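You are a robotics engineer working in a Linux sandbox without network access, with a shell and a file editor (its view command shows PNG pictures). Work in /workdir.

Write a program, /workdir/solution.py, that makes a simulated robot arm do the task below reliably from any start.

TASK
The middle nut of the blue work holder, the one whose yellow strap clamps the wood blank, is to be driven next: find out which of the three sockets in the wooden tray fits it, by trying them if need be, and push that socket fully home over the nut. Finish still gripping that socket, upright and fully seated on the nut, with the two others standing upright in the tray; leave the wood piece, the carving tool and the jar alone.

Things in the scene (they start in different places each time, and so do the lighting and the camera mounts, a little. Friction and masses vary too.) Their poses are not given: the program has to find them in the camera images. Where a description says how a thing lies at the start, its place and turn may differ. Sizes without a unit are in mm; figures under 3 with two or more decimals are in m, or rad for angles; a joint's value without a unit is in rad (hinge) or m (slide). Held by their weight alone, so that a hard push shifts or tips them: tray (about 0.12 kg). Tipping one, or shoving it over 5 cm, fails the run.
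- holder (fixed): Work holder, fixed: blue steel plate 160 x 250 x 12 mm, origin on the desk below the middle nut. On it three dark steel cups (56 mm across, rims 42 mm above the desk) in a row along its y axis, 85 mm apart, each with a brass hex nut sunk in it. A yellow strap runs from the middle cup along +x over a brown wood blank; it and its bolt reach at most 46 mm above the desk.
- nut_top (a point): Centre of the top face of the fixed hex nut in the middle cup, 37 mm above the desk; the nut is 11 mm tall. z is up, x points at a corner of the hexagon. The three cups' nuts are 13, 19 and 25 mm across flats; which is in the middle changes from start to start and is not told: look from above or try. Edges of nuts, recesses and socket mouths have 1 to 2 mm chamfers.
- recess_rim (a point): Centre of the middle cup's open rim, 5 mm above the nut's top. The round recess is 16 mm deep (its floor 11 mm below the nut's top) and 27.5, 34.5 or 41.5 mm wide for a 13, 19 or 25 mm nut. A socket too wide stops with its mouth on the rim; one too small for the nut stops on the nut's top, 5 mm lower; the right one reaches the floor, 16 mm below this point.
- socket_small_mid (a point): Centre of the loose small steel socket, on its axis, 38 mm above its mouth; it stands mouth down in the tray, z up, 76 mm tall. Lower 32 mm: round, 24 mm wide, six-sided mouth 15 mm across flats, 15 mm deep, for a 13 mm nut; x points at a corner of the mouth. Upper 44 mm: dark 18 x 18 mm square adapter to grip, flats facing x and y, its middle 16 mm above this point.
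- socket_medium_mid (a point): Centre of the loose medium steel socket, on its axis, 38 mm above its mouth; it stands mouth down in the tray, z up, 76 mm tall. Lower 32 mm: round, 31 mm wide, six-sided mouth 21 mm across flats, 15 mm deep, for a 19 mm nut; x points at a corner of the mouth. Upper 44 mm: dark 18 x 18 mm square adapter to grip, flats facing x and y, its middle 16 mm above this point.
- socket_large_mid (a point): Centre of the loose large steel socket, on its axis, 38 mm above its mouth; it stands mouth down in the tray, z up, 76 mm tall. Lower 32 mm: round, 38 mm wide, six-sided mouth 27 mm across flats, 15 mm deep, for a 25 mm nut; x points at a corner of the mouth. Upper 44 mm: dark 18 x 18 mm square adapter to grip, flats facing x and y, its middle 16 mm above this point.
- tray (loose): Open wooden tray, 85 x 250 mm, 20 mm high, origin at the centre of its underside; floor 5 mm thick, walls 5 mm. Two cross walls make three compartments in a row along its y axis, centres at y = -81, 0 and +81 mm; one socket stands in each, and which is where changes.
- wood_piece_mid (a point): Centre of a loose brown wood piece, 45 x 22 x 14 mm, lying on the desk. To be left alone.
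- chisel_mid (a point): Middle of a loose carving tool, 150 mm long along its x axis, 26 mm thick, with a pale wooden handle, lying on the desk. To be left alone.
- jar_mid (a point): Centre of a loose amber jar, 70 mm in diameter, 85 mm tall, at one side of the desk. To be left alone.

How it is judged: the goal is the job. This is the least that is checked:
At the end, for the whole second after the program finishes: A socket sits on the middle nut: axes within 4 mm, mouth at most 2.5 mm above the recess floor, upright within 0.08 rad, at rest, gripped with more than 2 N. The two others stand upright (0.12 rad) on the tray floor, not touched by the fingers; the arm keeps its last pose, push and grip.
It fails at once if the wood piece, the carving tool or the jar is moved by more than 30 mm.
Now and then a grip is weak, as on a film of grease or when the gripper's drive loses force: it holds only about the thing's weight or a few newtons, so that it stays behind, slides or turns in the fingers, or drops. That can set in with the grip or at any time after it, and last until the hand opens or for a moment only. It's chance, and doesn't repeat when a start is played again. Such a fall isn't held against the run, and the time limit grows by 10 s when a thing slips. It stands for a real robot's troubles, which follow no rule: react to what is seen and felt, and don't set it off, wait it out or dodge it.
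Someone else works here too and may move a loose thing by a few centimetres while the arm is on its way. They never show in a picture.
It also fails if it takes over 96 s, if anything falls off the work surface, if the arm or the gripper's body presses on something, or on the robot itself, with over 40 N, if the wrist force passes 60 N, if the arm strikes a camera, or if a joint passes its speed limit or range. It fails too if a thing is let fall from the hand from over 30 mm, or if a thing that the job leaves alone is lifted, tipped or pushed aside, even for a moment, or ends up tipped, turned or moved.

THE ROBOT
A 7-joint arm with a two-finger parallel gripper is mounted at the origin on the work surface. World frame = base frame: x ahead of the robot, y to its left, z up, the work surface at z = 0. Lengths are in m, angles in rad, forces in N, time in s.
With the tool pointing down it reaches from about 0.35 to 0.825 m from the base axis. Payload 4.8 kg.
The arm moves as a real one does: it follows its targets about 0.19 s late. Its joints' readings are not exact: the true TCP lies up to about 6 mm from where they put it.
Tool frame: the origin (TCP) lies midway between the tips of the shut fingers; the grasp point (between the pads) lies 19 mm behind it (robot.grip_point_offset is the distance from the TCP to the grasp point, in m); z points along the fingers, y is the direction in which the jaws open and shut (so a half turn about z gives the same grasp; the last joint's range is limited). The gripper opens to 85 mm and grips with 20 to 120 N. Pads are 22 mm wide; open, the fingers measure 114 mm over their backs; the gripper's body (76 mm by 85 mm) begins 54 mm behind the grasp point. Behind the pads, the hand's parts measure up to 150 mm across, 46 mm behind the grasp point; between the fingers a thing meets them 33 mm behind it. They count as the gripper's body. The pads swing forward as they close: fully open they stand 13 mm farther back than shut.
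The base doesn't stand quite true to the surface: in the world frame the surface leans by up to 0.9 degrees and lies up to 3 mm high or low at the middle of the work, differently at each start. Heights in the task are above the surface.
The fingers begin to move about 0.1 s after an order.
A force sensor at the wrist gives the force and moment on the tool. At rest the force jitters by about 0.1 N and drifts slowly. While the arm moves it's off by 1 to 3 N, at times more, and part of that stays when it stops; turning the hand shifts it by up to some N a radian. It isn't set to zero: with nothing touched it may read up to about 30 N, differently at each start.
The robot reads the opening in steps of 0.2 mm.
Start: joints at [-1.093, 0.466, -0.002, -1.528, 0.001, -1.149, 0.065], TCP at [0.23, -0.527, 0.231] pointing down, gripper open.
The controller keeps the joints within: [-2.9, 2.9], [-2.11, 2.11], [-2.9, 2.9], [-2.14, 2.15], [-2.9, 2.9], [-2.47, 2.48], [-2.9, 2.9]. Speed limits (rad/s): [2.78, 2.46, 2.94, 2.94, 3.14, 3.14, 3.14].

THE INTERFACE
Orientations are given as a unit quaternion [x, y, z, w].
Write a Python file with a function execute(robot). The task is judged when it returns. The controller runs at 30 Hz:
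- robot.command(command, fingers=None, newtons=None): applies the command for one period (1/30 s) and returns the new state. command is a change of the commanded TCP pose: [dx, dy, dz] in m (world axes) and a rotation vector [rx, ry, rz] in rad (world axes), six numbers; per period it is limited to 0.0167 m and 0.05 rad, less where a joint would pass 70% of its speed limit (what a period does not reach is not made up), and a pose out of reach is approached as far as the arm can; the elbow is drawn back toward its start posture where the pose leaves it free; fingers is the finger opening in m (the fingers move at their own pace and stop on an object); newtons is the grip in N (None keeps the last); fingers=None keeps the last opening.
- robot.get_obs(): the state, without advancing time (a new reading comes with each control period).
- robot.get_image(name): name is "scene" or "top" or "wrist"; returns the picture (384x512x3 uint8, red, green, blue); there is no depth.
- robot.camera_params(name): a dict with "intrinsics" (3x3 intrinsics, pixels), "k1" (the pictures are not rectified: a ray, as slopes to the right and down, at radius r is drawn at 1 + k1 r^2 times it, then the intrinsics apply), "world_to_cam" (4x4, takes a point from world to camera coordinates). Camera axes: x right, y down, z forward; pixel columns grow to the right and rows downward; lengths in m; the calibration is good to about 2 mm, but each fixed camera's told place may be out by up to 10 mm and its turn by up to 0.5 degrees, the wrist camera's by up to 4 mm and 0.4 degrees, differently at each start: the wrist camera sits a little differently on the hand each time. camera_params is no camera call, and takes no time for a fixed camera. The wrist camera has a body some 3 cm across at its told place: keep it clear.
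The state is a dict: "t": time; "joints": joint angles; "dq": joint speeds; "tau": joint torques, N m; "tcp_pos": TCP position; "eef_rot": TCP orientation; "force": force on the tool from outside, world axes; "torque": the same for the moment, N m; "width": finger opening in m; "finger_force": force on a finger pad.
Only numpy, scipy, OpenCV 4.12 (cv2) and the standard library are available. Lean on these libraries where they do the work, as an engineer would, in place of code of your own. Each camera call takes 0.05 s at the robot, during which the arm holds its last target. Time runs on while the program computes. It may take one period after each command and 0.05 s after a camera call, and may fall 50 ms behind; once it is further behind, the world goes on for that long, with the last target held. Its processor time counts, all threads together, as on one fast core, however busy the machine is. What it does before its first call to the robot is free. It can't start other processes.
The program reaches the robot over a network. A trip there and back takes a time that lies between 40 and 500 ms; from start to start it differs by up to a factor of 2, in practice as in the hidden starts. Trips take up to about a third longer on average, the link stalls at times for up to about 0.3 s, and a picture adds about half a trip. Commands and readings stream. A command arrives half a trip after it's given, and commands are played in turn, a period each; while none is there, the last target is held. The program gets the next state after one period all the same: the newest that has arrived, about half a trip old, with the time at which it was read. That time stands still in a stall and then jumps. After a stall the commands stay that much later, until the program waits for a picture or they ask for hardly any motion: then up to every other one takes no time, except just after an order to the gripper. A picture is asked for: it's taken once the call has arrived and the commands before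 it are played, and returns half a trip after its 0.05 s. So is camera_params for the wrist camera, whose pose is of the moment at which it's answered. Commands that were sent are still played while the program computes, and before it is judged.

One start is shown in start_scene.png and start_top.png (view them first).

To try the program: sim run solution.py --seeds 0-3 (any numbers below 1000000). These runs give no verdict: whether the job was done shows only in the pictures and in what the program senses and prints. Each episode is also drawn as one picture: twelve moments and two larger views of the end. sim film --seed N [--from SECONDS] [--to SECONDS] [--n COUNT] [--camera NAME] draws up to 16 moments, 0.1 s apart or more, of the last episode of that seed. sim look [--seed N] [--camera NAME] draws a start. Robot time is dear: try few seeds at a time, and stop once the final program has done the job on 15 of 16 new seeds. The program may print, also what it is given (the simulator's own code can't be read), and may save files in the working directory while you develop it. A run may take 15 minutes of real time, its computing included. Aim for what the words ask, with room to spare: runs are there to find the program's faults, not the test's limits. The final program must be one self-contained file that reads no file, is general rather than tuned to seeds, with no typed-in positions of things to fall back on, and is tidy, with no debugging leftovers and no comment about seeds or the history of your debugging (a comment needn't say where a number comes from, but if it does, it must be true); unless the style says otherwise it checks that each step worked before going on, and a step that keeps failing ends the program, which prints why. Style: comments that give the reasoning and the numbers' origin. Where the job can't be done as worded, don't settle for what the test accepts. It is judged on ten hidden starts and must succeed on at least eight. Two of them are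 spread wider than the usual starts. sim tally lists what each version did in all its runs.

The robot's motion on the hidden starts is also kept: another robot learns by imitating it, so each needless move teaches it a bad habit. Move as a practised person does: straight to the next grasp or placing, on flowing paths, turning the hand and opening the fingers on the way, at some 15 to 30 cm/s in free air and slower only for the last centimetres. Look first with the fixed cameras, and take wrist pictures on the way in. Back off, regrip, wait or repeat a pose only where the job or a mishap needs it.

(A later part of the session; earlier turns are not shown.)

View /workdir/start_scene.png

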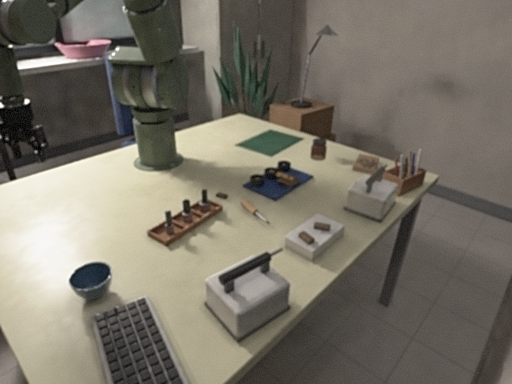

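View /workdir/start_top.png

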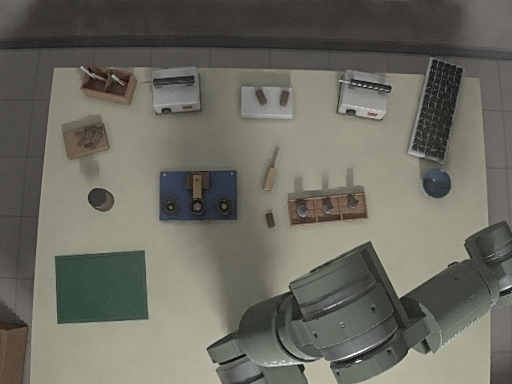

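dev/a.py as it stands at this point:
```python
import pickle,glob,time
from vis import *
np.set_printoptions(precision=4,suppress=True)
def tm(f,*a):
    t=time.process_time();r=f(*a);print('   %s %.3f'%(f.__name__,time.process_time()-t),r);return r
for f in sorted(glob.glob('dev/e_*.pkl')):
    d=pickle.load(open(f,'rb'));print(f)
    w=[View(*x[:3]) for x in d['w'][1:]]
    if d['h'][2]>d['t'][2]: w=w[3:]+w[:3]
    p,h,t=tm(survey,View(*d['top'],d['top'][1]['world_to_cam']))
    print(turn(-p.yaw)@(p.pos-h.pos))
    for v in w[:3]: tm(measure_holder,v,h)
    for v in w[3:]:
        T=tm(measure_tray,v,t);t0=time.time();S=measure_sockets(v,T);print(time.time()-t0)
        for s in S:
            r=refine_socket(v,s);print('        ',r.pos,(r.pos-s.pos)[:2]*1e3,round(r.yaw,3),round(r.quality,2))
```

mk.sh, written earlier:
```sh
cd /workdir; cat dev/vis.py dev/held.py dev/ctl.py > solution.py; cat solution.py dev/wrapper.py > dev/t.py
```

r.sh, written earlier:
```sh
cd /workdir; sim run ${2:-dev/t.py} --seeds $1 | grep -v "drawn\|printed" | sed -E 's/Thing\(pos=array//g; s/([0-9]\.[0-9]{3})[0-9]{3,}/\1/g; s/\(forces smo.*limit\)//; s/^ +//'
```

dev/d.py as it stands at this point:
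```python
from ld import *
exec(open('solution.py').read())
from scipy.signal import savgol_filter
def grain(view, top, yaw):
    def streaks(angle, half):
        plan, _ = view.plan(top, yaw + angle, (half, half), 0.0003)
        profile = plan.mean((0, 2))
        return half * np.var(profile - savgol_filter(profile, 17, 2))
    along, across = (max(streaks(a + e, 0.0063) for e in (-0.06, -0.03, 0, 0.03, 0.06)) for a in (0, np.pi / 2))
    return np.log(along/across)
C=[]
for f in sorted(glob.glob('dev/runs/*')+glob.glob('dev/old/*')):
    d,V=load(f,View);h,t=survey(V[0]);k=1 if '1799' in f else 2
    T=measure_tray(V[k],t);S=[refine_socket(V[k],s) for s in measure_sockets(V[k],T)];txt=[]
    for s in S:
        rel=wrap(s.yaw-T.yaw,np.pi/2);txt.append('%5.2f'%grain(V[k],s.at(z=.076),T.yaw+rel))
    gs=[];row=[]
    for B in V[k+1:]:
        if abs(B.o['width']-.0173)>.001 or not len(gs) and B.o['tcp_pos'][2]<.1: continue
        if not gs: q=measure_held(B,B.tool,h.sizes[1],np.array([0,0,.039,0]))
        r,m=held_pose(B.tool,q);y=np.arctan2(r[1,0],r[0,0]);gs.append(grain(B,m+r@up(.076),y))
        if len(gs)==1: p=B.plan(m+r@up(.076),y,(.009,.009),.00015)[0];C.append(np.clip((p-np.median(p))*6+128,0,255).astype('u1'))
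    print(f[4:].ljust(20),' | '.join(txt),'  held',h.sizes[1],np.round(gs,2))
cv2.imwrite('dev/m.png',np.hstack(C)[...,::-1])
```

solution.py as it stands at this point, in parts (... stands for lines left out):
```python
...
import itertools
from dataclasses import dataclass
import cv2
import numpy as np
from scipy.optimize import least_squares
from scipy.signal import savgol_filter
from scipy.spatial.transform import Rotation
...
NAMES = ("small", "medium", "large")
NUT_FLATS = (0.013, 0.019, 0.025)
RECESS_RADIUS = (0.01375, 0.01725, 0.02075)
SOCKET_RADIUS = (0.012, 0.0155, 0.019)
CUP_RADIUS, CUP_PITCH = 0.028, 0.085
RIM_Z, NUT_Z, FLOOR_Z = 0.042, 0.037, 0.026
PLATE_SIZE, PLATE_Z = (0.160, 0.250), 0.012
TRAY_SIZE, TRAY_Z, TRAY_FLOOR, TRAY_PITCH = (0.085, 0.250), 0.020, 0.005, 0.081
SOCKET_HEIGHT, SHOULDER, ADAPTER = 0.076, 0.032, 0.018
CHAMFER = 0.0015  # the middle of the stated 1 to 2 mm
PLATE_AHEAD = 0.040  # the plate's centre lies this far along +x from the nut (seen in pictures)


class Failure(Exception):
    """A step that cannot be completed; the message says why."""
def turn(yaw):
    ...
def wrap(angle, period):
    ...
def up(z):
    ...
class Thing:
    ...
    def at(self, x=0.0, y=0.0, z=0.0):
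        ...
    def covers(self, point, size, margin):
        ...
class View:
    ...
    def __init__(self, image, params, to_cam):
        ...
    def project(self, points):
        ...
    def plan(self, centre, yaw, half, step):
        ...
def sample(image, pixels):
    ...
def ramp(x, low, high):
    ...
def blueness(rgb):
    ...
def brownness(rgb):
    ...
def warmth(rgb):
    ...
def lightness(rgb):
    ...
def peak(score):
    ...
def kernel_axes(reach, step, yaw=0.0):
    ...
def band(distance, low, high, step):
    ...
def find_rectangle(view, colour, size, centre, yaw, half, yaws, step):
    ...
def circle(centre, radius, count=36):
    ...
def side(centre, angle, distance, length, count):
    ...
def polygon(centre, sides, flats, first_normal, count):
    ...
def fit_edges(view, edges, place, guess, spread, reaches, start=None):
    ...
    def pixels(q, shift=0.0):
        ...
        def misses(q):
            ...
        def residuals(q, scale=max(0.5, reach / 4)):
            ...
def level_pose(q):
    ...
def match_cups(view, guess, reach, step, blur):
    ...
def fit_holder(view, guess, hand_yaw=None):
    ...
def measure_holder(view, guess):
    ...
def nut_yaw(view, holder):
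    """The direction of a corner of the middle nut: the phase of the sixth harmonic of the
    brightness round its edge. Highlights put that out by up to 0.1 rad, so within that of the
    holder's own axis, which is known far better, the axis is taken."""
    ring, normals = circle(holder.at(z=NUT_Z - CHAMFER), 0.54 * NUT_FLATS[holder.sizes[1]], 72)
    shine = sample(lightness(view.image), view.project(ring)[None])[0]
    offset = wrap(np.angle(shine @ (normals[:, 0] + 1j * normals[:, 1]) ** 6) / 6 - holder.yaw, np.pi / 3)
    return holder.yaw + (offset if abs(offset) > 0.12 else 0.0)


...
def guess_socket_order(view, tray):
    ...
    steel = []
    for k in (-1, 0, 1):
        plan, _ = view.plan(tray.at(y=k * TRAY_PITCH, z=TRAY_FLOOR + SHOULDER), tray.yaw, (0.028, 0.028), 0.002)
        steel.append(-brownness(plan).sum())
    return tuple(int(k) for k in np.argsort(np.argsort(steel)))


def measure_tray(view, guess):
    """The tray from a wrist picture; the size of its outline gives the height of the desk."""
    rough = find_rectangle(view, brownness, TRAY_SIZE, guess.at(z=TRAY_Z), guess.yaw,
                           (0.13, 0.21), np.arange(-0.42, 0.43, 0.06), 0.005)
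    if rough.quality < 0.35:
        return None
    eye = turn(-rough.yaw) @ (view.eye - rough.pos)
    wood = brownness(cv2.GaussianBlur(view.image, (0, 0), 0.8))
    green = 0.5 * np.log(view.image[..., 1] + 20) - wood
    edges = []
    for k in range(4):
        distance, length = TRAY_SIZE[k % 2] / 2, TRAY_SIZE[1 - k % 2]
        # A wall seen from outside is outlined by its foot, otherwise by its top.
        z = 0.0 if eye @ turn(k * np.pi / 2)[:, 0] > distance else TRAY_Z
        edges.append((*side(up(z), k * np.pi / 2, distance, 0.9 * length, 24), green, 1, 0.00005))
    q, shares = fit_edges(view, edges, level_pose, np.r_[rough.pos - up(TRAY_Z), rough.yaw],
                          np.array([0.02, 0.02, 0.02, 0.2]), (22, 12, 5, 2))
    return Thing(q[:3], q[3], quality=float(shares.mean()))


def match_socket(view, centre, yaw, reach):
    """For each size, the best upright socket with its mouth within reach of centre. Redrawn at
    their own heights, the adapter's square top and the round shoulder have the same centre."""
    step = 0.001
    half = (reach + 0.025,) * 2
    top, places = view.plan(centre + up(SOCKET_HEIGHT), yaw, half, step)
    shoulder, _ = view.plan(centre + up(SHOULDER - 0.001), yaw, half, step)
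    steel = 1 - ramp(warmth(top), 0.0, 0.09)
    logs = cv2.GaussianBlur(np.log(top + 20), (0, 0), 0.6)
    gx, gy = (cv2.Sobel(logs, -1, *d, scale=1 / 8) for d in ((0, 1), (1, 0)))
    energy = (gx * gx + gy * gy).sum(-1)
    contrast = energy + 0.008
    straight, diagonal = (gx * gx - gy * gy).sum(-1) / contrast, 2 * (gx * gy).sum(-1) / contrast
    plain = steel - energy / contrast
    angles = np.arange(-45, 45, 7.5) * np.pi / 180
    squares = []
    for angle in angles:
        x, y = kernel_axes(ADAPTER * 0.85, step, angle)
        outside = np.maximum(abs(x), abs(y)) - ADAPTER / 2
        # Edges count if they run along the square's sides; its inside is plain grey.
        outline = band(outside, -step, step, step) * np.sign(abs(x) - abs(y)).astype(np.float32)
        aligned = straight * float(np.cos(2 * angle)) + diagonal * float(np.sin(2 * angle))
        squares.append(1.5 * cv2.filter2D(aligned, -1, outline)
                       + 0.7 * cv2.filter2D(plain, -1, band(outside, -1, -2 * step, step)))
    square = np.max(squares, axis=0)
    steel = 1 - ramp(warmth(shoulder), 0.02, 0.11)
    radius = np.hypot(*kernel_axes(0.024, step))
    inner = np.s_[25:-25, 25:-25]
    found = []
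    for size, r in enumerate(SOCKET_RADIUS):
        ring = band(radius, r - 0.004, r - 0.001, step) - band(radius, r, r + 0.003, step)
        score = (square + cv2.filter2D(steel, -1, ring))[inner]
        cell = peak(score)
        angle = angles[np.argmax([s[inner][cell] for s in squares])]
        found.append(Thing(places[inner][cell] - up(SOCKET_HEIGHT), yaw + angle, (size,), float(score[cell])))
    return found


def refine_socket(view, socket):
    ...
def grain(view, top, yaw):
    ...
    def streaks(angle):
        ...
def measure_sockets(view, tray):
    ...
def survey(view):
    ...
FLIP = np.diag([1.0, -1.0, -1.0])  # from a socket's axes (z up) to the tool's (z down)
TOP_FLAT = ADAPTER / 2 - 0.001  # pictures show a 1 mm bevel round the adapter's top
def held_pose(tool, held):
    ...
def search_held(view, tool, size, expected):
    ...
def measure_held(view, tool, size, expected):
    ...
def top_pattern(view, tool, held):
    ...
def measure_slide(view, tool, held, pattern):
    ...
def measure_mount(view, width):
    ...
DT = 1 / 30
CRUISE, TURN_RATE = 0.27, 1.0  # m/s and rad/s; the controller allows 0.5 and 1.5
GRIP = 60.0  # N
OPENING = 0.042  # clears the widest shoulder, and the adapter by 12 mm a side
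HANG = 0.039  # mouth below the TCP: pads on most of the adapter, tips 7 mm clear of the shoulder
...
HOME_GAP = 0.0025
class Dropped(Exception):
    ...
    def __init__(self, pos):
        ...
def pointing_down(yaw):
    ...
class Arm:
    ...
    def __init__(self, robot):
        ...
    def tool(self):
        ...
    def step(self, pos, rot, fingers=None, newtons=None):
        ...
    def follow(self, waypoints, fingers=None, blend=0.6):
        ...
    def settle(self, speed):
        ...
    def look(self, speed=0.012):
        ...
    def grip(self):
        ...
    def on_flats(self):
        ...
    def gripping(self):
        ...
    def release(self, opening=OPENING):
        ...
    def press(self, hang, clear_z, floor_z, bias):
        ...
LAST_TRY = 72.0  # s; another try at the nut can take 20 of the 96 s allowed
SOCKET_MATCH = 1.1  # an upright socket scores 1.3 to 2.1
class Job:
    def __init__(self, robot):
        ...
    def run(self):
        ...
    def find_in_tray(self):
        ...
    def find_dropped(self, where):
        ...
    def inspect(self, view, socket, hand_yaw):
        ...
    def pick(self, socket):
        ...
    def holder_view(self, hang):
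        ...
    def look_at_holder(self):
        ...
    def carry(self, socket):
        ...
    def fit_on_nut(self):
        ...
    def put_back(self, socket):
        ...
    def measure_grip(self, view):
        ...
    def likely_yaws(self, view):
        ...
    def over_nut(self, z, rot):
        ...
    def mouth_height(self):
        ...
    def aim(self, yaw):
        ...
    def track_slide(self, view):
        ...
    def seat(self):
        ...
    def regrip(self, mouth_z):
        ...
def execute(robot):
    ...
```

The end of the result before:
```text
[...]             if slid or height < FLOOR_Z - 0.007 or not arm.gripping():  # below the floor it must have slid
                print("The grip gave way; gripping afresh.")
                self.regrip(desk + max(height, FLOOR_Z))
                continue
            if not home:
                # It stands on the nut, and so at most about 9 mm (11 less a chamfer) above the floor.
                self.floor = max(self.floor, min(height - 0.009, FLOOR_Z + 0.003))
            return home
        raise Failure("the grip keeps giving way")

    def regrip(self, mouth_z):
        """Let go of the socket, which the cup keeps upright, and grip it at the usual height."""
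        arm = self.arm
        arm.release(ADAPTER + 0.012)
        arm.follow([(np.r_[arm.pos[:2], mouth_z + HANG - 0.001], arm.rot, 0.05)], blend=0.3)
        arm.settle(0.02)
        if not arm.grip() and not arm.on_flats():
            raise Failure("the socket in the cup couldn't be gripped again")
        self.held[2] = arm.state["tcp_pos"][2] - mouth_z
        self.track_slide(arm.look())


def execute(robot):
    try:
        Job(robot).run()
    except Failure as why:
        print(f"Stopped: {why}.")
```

```bash
cd /workdir && cat dev/ld.py; cat > dev/c2.py <<'EOF'
from ld import *
exec(open('solution.py').read())
def mt2(view, guess, mode):
    rough = find_rectangle(view, brownness, TRAY_SIZE, guess.at(z=TRAY_Z), guess.yaw,
                           (0.13, 0.21), np.arange(-0.42, 0.43, 0.06), 0.005)
    eye = turn(-rough.yaw) @ (view.eye - rough.pos)
    wood = brownness(cv2.GaussianBlur(view.image, (0, 0), 0.8))
    green = 0.5 * np.log(view.image[..., 1] + 20) - wood
    def E(im):
        edges = []
        for k in range(4):
            distance, length = TRAY_SIZE[k % 2] / 2, TRAY_SIZE[1 - k % 2]
            z = 0.0 if eye @ turn(k * np.pi / 2)[:, 0] > distance else TRAY_Z
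            edges.append((*side(up(z), k * np.pi / 2, distance, 0.9 * length, 24), im, 1, 0.00005))
        return edges
    g=np.r_[rough.pos - up(TRAY_Z), rough.yaw]; sp=np.array([0.02, 0.02, 0.02, 0.2])
    if mode==0: q, s = fit_edges(view, E(-wood), level_pose, g, sp, (22, 12, 5, 2))
    if mode==1:
        q, s = fit_edges(view, E(-wood), level_pose, g, sp, (22, 12))
        q, s = fit_edges(view, E(green), level_pose, g, sp, (4, 2), start=q)
    if mode==2:
        r=np.log(view.image+20); r=r[...,1]-r[...,0]
        q, s = fit_edges(view, E(r), level_pose, g, sp, (22, 12, 5, 2))
    return Thing(q[:3], q[3], quality=float(s.mean()))
for f in sorted(glob.glob('dev/runs/*')+glob.glob('dev/old/*')):
    if '1799' in f: continue
    try: d,V=load2(f,View,measure_mount)
    except Exception as e: print(f,e); continue
    h,t=survey(V[0]);v=V[2];T=measure_tray(v,t)
    if T is None: continue
    print(f[-12:],'z %.1f q %.2f'%(T.pos[2]*1e3,T.quality),*['| %s q%.2f'%(((U.pos-T.pos)*1e3).round(1),U.quality) for U in (mt2(v,t,m) for m in range(3))])
EOF
PYTHONPATH=dev python3 dev/c2.py
```

```text
import pickle,glob,sys,time
import numpy as np
from scipy.spatial.transform import Rotation
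np.set_printoptions(precision=4,suppress=True,linewidth=170)
def tool(o):
    T=np.eye(4);T[:3,:3]=Rotation.from_quat(o['eef_rot']).as_matrix();T[:3,3]=o['tcp_pos'];return T
def load(f,View):
    d=pickle.load(open(f,'rb'));wp,o=d['params']['wrist'];he=wp['world_to_cam']@tool(o);V=[]
    for n,im,o,i in d['pics']:
        p=d['params'][n][0]
        v=View(im,p,he@np.linalg.inv(tool(o)) if n=='wrist' else p['world_to_cam']);v.tool=tool(o);v.o=o;v.name=n;V.append(v)
    return d,V
def load2(f,View,measure_mount):
    d=pickle.load(open(f,'rb'));wp,o=d['params']['wrist'];he=wp['world_to_cam']@tool(o);V=[]
    he[:3,3]+=he[:3,:3]@measure_mount(View(d['pics'][1][1],wp,he),o['width'])
    for n,im,o,i in d['pics']:
        p=d['params'][n][0]
        v=View(im,p,he@np.linalg.inv(tool(o)) if n=='wrist' else p['world_to_cam']);v.tool=tool(o);v.o=o;v.name=n;V.append(v)
    return d,V
Traceback (most recent call last):
  File "/workdir/dev/c2.py", line 2, in <module>
    exec(open('solution.py').read())
    ~~~~^^^^^^^^^^^^^^^^^^^^^^^^^^^^
  File "<string>", line 10, in <module>
ModuleNotFoundError: No module named 'cv2'
```

```bash
cd /workdir && python3 dev/c2.py 2>&1 | tail -40; echo $PYTHONPATH
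```

```text
ld/17756.pkl z -5.4 q 0.97 | [-0.  -0.  -0.3] q0.95 | [-0.  -0.  -0.1] q0.97 | [ 0.2 -2.7 -5.4] q0.79
ld/21067.pkl z -3.7 q 0.96 | [-0.   0.  -0.4] q0.95 | [ 0. -0.  0.] q0.96 | [-1.3 -1.7 -4.8] q0.86
ld/25018.pkl z -2.0 q 0.90 | [ 0.   0.1 -0.3] q0.93 | [-0. -0. -0.] q0.90 | [-0.2 -1.7 -4.9] q0.73
ld/34739.pkl z -3.5 q 0.94 | [-0.  -0.  -0.5] q0.93 | [0.  0.  0.1] q0.93 | [-0.9 -2.7 -5.3] q0.79
ld/39822.pkl z -4.2 q 0.92 | [-0.1 -0.  -0.5] q0.92 | [-0.  0.  0.] q0.92 | [-0.1 -0.  -0.1] q0.91
ld/40984.pkl z -5.2 q 0.92 | [-0.1 -0.  -0.3] q0.92 | [-0. -0. -0.] q0.92 | [ -4.7  -1.5 -11. ] q0.68
ld/43896.pkl z -6.6 q 0.88 | [-0.2  0.  -0.4] q0.92 | [-0. -0. -0.] q0.91 | [-0.8  2.7 -4.9] q0.91
ld/44050.pkl z -0.7 q 0.88 | [ 0.  -0.1 -0.5] q0.90 | [ 0.  -0.  -0.1] q0.88 | [-0.6  1.5 -5.2] q0.81
ld/59101.pkl z -9.1 q 0.91 | [ 0.1  0.  -0.4] q0.91 | [ 0. -0. -0.] q0.91 | [-0.   0.  -0.1] q0.90
old/6895.pkl z -3.9 q 0.98 | [-0.3  0.1 -0.6] q0.97 | [-0.  0. -0.] q0.98 | [-0.1  0.1 -0.1] q0.90
old/7584.pkl z -3.6 q 0.88 | [-0.1 -0.  -0.3] q0.89 | [ 0. -0. -0.] q0.88 | [-1.3  1.7 -4.9] q0.79
ld/80785.pkl z -2.2 q 0.93 | [ 0.1  0.1 -0.5] q0.91 | [-0.  0. -0.] q0.92 | [  0.9   1.5 -11.7] q0.85
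ld/80909.pkl z -0.2 q 1.00 | [-0.1 -0.  -0.4] q1.00 | [-0.  0.  0.] q1.00 | [ -5.6   0.4 -10.6] q0.54
ld/84965.pkl z -8.2 q 0.75 | [-0.2 -0.  -0.4] q0.89 | [ 0. -0. -0.] q0.77 | [-1.6  1.7 -5.1] q0.89
ns/27657.pkl z -13.0 q 0.90 | [1.3 2.9 4.3] q1.00 | [1.2 3.1 4.9] q0.97 | [ 1.   2.1 -5.9] q0.76
ns/30064.pkl z -9.6 q 0.82 | [-0.3 -0.2 -0.5] q0.90 | [-0.  -0.  -0.1] q0.82 | [-4.1  0.5 -4.7] q0.64
ns/65258.pkl z -12.1 q 0.86 | [ 0.2  0.2 -0.2] q0.91 | [ 0.1 -0.   0. ] q0.89 | [-0.3 -0.1 -0.4] q0.83
```

```bash
cd /workdir && cat > dev/c3.py <<'EOF'
from ld import *
exec(open('solution.py').read())
out=[]
for f in ['dev/runs/'+x for x in sorted(__import__('os').listdir('dev/runs'))]:
    d,V=load2(f,View,measure_mount);h,t=survey(V[0]);v=V[2];T=measure_tray(v,t);H=measure_holder(V[3],h);print(f,T,H.pos,turn(-T.yaw)@(v.eye-T.pos))
    st=.00017;im=v.plan(T.at(z=.02),T.yaw,(.05,.135),st)[0][::-1,::-1].astype('u1').copy();cy,cx=np.array(im.shape[:2])//2
    for x in(.0425,-.0425,.0375,-.0375): im[int(cy+x/st),::6]=(255,0,0)
    for y in(.125,.12,.043,.038):
        for s in(1,-1): im[::6,int(cx+s*y/st)]=(255,0,0)
    out.append(im)
cv2.imwrite('dev/m.png',np.vstack(out)[...,::-1])
EOF
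python3 dev/c3.py
```

View /workdir/dev/m.png

```text
dev/runs/27657.pkl Thing(pos=array([ 0.5251, -0.1984, -0.013 ]), yaw=np.float64(0.11764248402586142), sizes=(), quality=0.8958333333333334) [ 0.5786  0.1538 -0.0016] [0.0523 0.0225 0.2806]
dev/runs/30064.pkl Thing(pos=array([ 0.4817,  0.3138, -0.0096]), yaw=np.float64(0.1686381527180803), sizes=(), quality=0.8229166666666667) [ 0.582  -0.1103 -0.0026] [0.0608 0.0625 0.2761]
dev/runs/65258.pkl Thing(pos=array([ 0.4589,  0.2028, -0.0121]), yaw=np.float64(0.21494356662509184), sizes=(), quality=0.8645833333333333) [ 0.3955 -0.2044  0.0003] [ 0.0695 -0.0372  0.2783]
```

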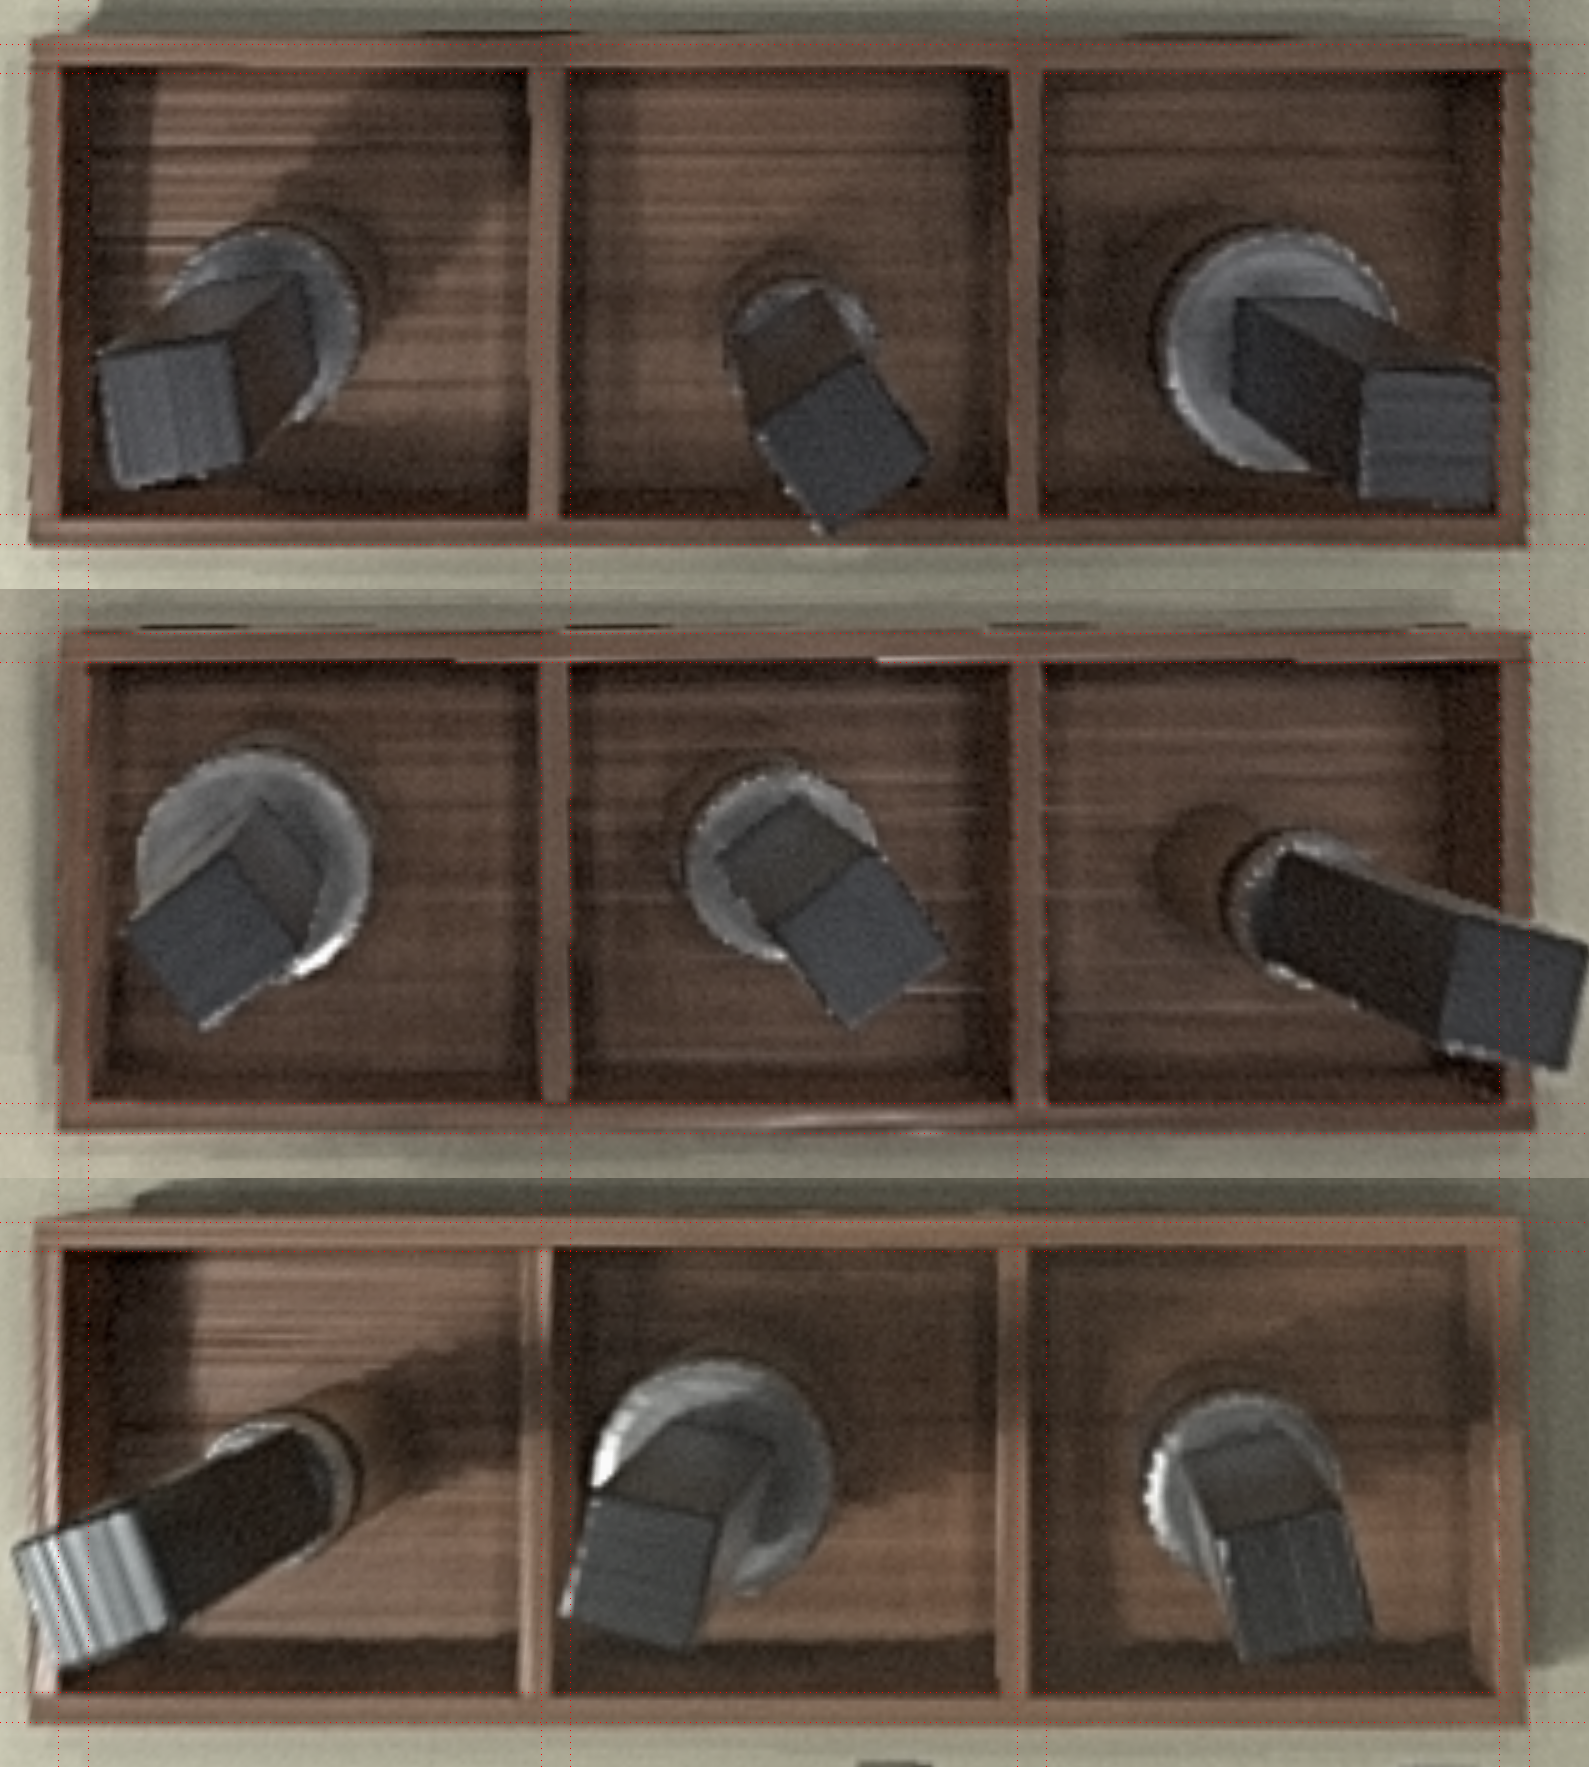

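```bash
cd /workdir && cp solution.py dev/sol_v1.py && python3 - <<'EOF'
s=open('dev/vis.py').read()
a=s.index('def measure_tray'); b=s.index('def match_socket')
new='''def match_walls(view, tray):
    """The tray's place corrected along its length and in distance, by matching both edges of the
    end and cross walls' tops at once. The outline alone can be taken for a wall's inner edge."""
    step, top = 0.0005, tray.at(z=TRAY_Z)
    plan, _ = view.plan(top, tray.yaw, (0.036, 0.145), step)
    change = np.linalg.norm(np.gradient(np.log(plan + 20), axis=1), axis=2)
    profile = np.sqrt(np.median(change, axis=0))
    ys = (np.arange(len(profile)) - len(profile) // 2) * step
    shift, scale = np.meshgrid(np.arange(-0.008, 0.008, step), np.arange(0.95, 1.05, 0.003))
    best = peak(sum(np.interp(shift + scale * y, ys, profile) for y in np.r_[WALL_EDGES, -WALL_EDGES]))
    return view.eye + (tray.at(y=shift[best], z=TRAY_Z) - view.eye) / scale[best] - up(TRAY_Z)


def measure_tray(view, guess):
    """The tray from a wrist picture; the size it appears at gives the height of the desk."""
    rough = find_rectangle(view, brownness, TRAY_SIZE, guess.at(z=TRAY_Z), guess.yaw,
                           (0.13, 0.21), np.arange(-0.42, 0.43, 0.06), 0.005)
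    if rough.quality < 0.35:
        return None
    eye = turn(-rough.yaw) @ (view.eye - rough.pos)
    colour = np.log(view.image + 20)
    not_wood = 0.5 * colour[..., 1] - brownness(cv2.GaussianBlur(view.image, (0, 0), 0.8))
    outline = []
    for k in range(4):
        distance, length = TRAY_SIZE[k % 2] / 2, TRAY_SIZE[1 - k % 2]
        # A wall seen from outside is outlined by its foot, otherwise by its top.
        z = 0.0 if eye @ turn(k * np.pi / 2)[:, 0] > distance else TRAY_Z
        outline.append((*side(up(z), k * np.pi / 2, distance, 0.9 * length, 24), not_wood, 1, 0.00005))
    prior, spread = np.r_[rough.pos - up(TRAY_Z), rough.yaw], np.array([0.02, 0.02, 0.02, 0.2])
    q, _ = fit_edges(view, outline, level_pose, prior, spread, (22, 12, 5))
    q[:3] = match_walls(view, Thing(q[:3], q[3]))
    q, shares = fit_edges(view, outline, level_pose, prior, spread, (3, 2), start=q)
    return Thing(q[:3], q[3], quality=float(shares.mean()))


'''
s=s[:a]+new+s[b:]
s=s.replace("SOCKET_HEIGHT, SHOULDER, ADAPTER =","WALL_EDGES = np.array([0.038, 0.043, 0.120, 0.125])  # of the tray's cross and end walls, from its centre\nSOCKET_HEIGHT, SHOULDER, ADAPTER =")
open('dev/vis.py','w').write(s)
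EOF
sh dev/mk.sh; cat > dev/c2.py <<'EOF'
from ld import *
O={};exec(open('dev/sol_v1.py').read(),O)
exec(open('solution.py').read())
for f in sorted(glob.glob('dev/runs/*')+glob.glob('dev/old/*')):
    if '1799' in f: continue
    d,V=load2(f,View,measure_mount)
    h,t=survey(V[0]);v=V[2];T=O['measure_tray'](v,t);t0=time.time();U=measure_tray(v,t);t0=time.time()-t0
    print(f[-12:],'z %.1f q %.2f'%(T.pos[2]*1e3,T.quality),'| %s q%.2f'%(((U.pos-T.pos)*1e3).round(1),U.quality),((match_walls(v,U)-U.pos)*1e3).round(1),'%.3f'%t0)
EOF
python3 dev/c2.py; python3 dev/c3.py
```

View /workdir/dev/m.png

```text
ld/17756.pkl z -5.4 q 0.97 | [-0.  -0.  -0.1] q0.96 [-0.3 -1.2 -2.8] 0.095
ld/21067.pkl z -3.7 q 0.96 | [-0.   0.  -0.1] q0.96 [ 0.   0.6 -0.5] 0.088
ld/25018.pkl z -2.0 q 0.90 | [-0.  0. -0.] q0.90 [-0.4  0.7 -1.2] 0.089
ld/34739.pkl z -3.5 q 0.94 | [-0.  -0.   0.1] q0.93 [-0.2 -0.5 -0.5] 0.081
ld/39822.pkl z -4.2 q 0.92 | [-0.  0.  0.] q0.92 [0.1 0.  0.3] 0.104
ld/40984.pkl z -5.2 q 0.92 | [-0. -0. -0.] q0.92 [0.1 0.  0.3] 0.097
ld/43896.pkl z -6.6 q 0.88 | [ 0. -0.  0.] q0.91 [-0.  -0.5  0.3] 0.104
ld/44050.pkl z -0.7 q 0.88 | [-0.  -0.1 -0.2] q0.89 [-0.4 -1.2 -1.3] 0.104
ld/59101.pkl z -9.1 q 0.91 | [ 0. -0. -0.] q0.91 [-0.6 -0.6 -2.8] 0.116
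old/6895.pkl z -3.9 q 0.98 | [-0.  0.  0.] q0.98 [-0.1 -0.  -0.5] 0.098
old/7584.pkl z -3.6 q 0.88 | [ 0.  -0.   0.1] q0.88 [0.1 0.  0.2] 0.083
ld/80785.pkl z -2.2 q 0.93 | [-0. -0. -0.] q0.93 [-0.1  0.1 -0.5] 0.080
ld/80909.pkl z -0.2 q 1.00 | [0. 0. 0.] q1.00 [ 0.2 -0.5  0.3] 0.090
ld/84965.pkl z -8.2 q 0.75 | [0.1 0.  0. ] q0.79 [-0.1 -0.1 -0.5] 0.099
ns/27657.pkl z -13.0 q 0.90 | [1.2 3.1 4.9] q0.97 [ 0.1 -0.5  0.3] 0.083
ns/30064.pkl z -9.6 q 0.82 | [-0.  -0.1 -0. ] q0.81 [0.1 0.8 1. ] 0.110
ns/65258.pkl z -12.1 q 0.86 | [0.7 1.8 4. ] q0.95 [-0.6  1.1 -1.3] 0.098
dev/runs/27657.pkl Thing(pos=array([ 0.5263, -0.1954, -0.0081]), yaw=np.float64(0.114644578276296), sizes=(), quality=0.96875) [ 0.5786  0.1538 -0.0016] [0.0507 0.0197 0.2757]
dev/runs/30064.pkl Thing(pos=array([ 0.4817,  0.3138, -0.0097]), yaw=np.float64(0.16842275944458196), sizes=(), quality=0.8125) [ 0.582  -0.1103 -0.0026] [0.0608 0.0626 0.2762]
dev/runs/65258.pkl Thing(pos=array([ 0.4597,  0.2046, -0.008 ]), yaw=np.float64(0.213884892107013), sizes=(), quality=0.9479166666666666) [ 0.3955 -0.2044  0.0003] [ 0.0684 -0.0387  0.2742]
```

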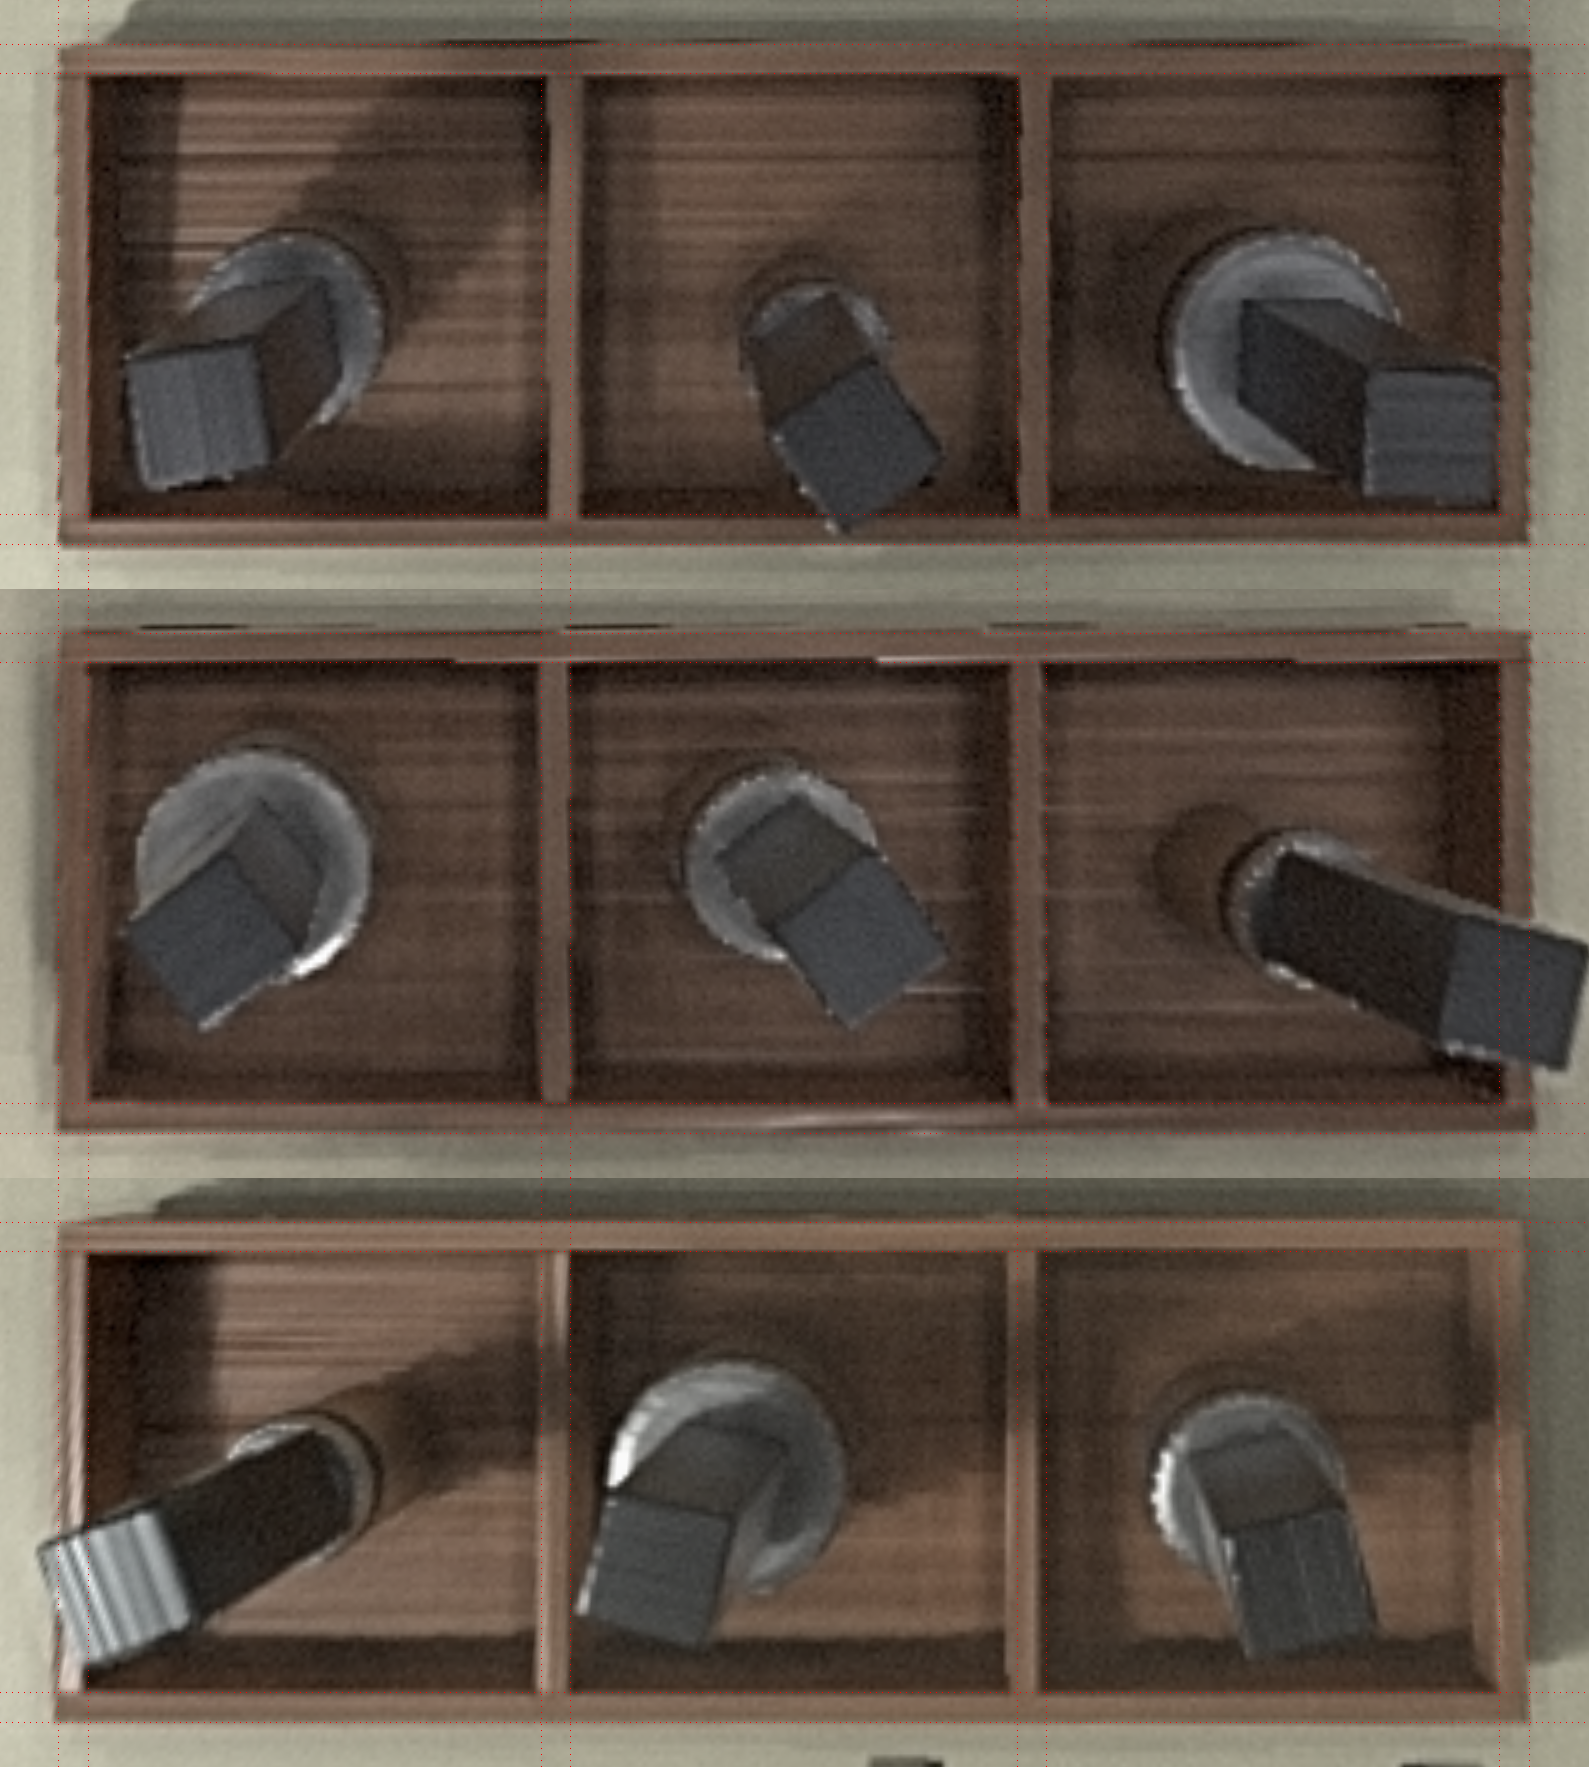

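```bash
cd /workdir && python3 - <<'EOF'
s=open('dev/vis.py').read()
old=s[s.index('    """The direction of a corner of the middle nut'):s.index('    ring, normals = circle(holder.at(z=NUT_Z - CHAMFER)')]
new='''    """The direction of a corner of the middle nut: the phase of the sixth harmonic of the
    brightness round its edge. Highlights put that out by some 0.1 rad, so within that of the
    holder's own axis, which is known far better, the axis is taken."""
    if holder.sizes[1] == 0:  # too few pixels, and at 15 mm across corners it fits at almost any turn
        return holder.yaw
'''
s=s.replace(old,new)
open('dev/vis.py','w').write(s)
EOF
sh dev/mk.sh; cat dev/r.sh; sh dev/r.sh 3000-3007 solution.py
```

```text
cd /workdir; sim run ${2:-dev/t.py} --seeds $1 | grep -v "drawn\|printed" | sed -E 's/Thing\(pos=array//g; s/([0-9]\.[0-9]{3})[0-9]{3,}/\1/g; s/\(forces smo.*limit\)//; s/^ +//; /survey/d'
seed 3000: ran (20.37 s, 0.58 s of it while the program computed)
peaks : {'wrist_N': 33.27, 'joint_speed': 0.19}
The small socket is seated on the middle nut, its mouth -1.4 mm from where the floor was seen.
seed 3001: ran (21.67 s, 0.45 s of it while the program computed)
peaks : {'wrist_N': 26.6, 'joint_speed': 0.21}
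The medium socket is seated on the middle nut, its mouth -1.9 mm from where the floor was seen.
seed 3002: ran (21.53 s, 0.57 s of it while the program computed)
peaks : {'wrist_N': 34.0, 'joint_speed': 0.42}
The large socket is seated on the middle nut, its mouth -0.9 mm from where the floor was seen.
seed 3003: ran (19.67 s, 0.55 s of it while the program computed)
peaks : {'wrist_N': 43.45, 'joint_speed': 0.25}
The small socket is seated on the middle nut, its mouth -2.4 mm from where the floor was seen.
seed 3004: ran (22.86 s, 0.6 s of it while the program computed)
peaks : {'wrist_N': 26.14, 'joint_speed': 0.3}
The medium socket is seated on the middle nut, its mouth -1.4 mm from where the floor was seen.
seed 3005: ran (19.25 s, 0.54 s of it while the program computed)
peaks : {'wrist_N': 23.6, 'joint_speed': 0.27}
The medium socket is seated on the middle nut, its mouth -0.3 mm from where the floor was seen.
seed 3006: ran (21.17 s, 0.51 s of it while the program computed)
peaks : {'wrist_N': 36.84, 'joint_speed': 0.29}
The medium socket is seated on the middle nut, its mouth -2.3 mm from where the floor was seen.
seed 3007: ran (21.82 s, 0.38 s of it while the program computed)
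peaks : {'wrist_N': 41.55, 'joint_speed': 0.42}
The small socket is seated on the middle nut, its mouth -1.2 mm from where the floor was seen.
8 run
```

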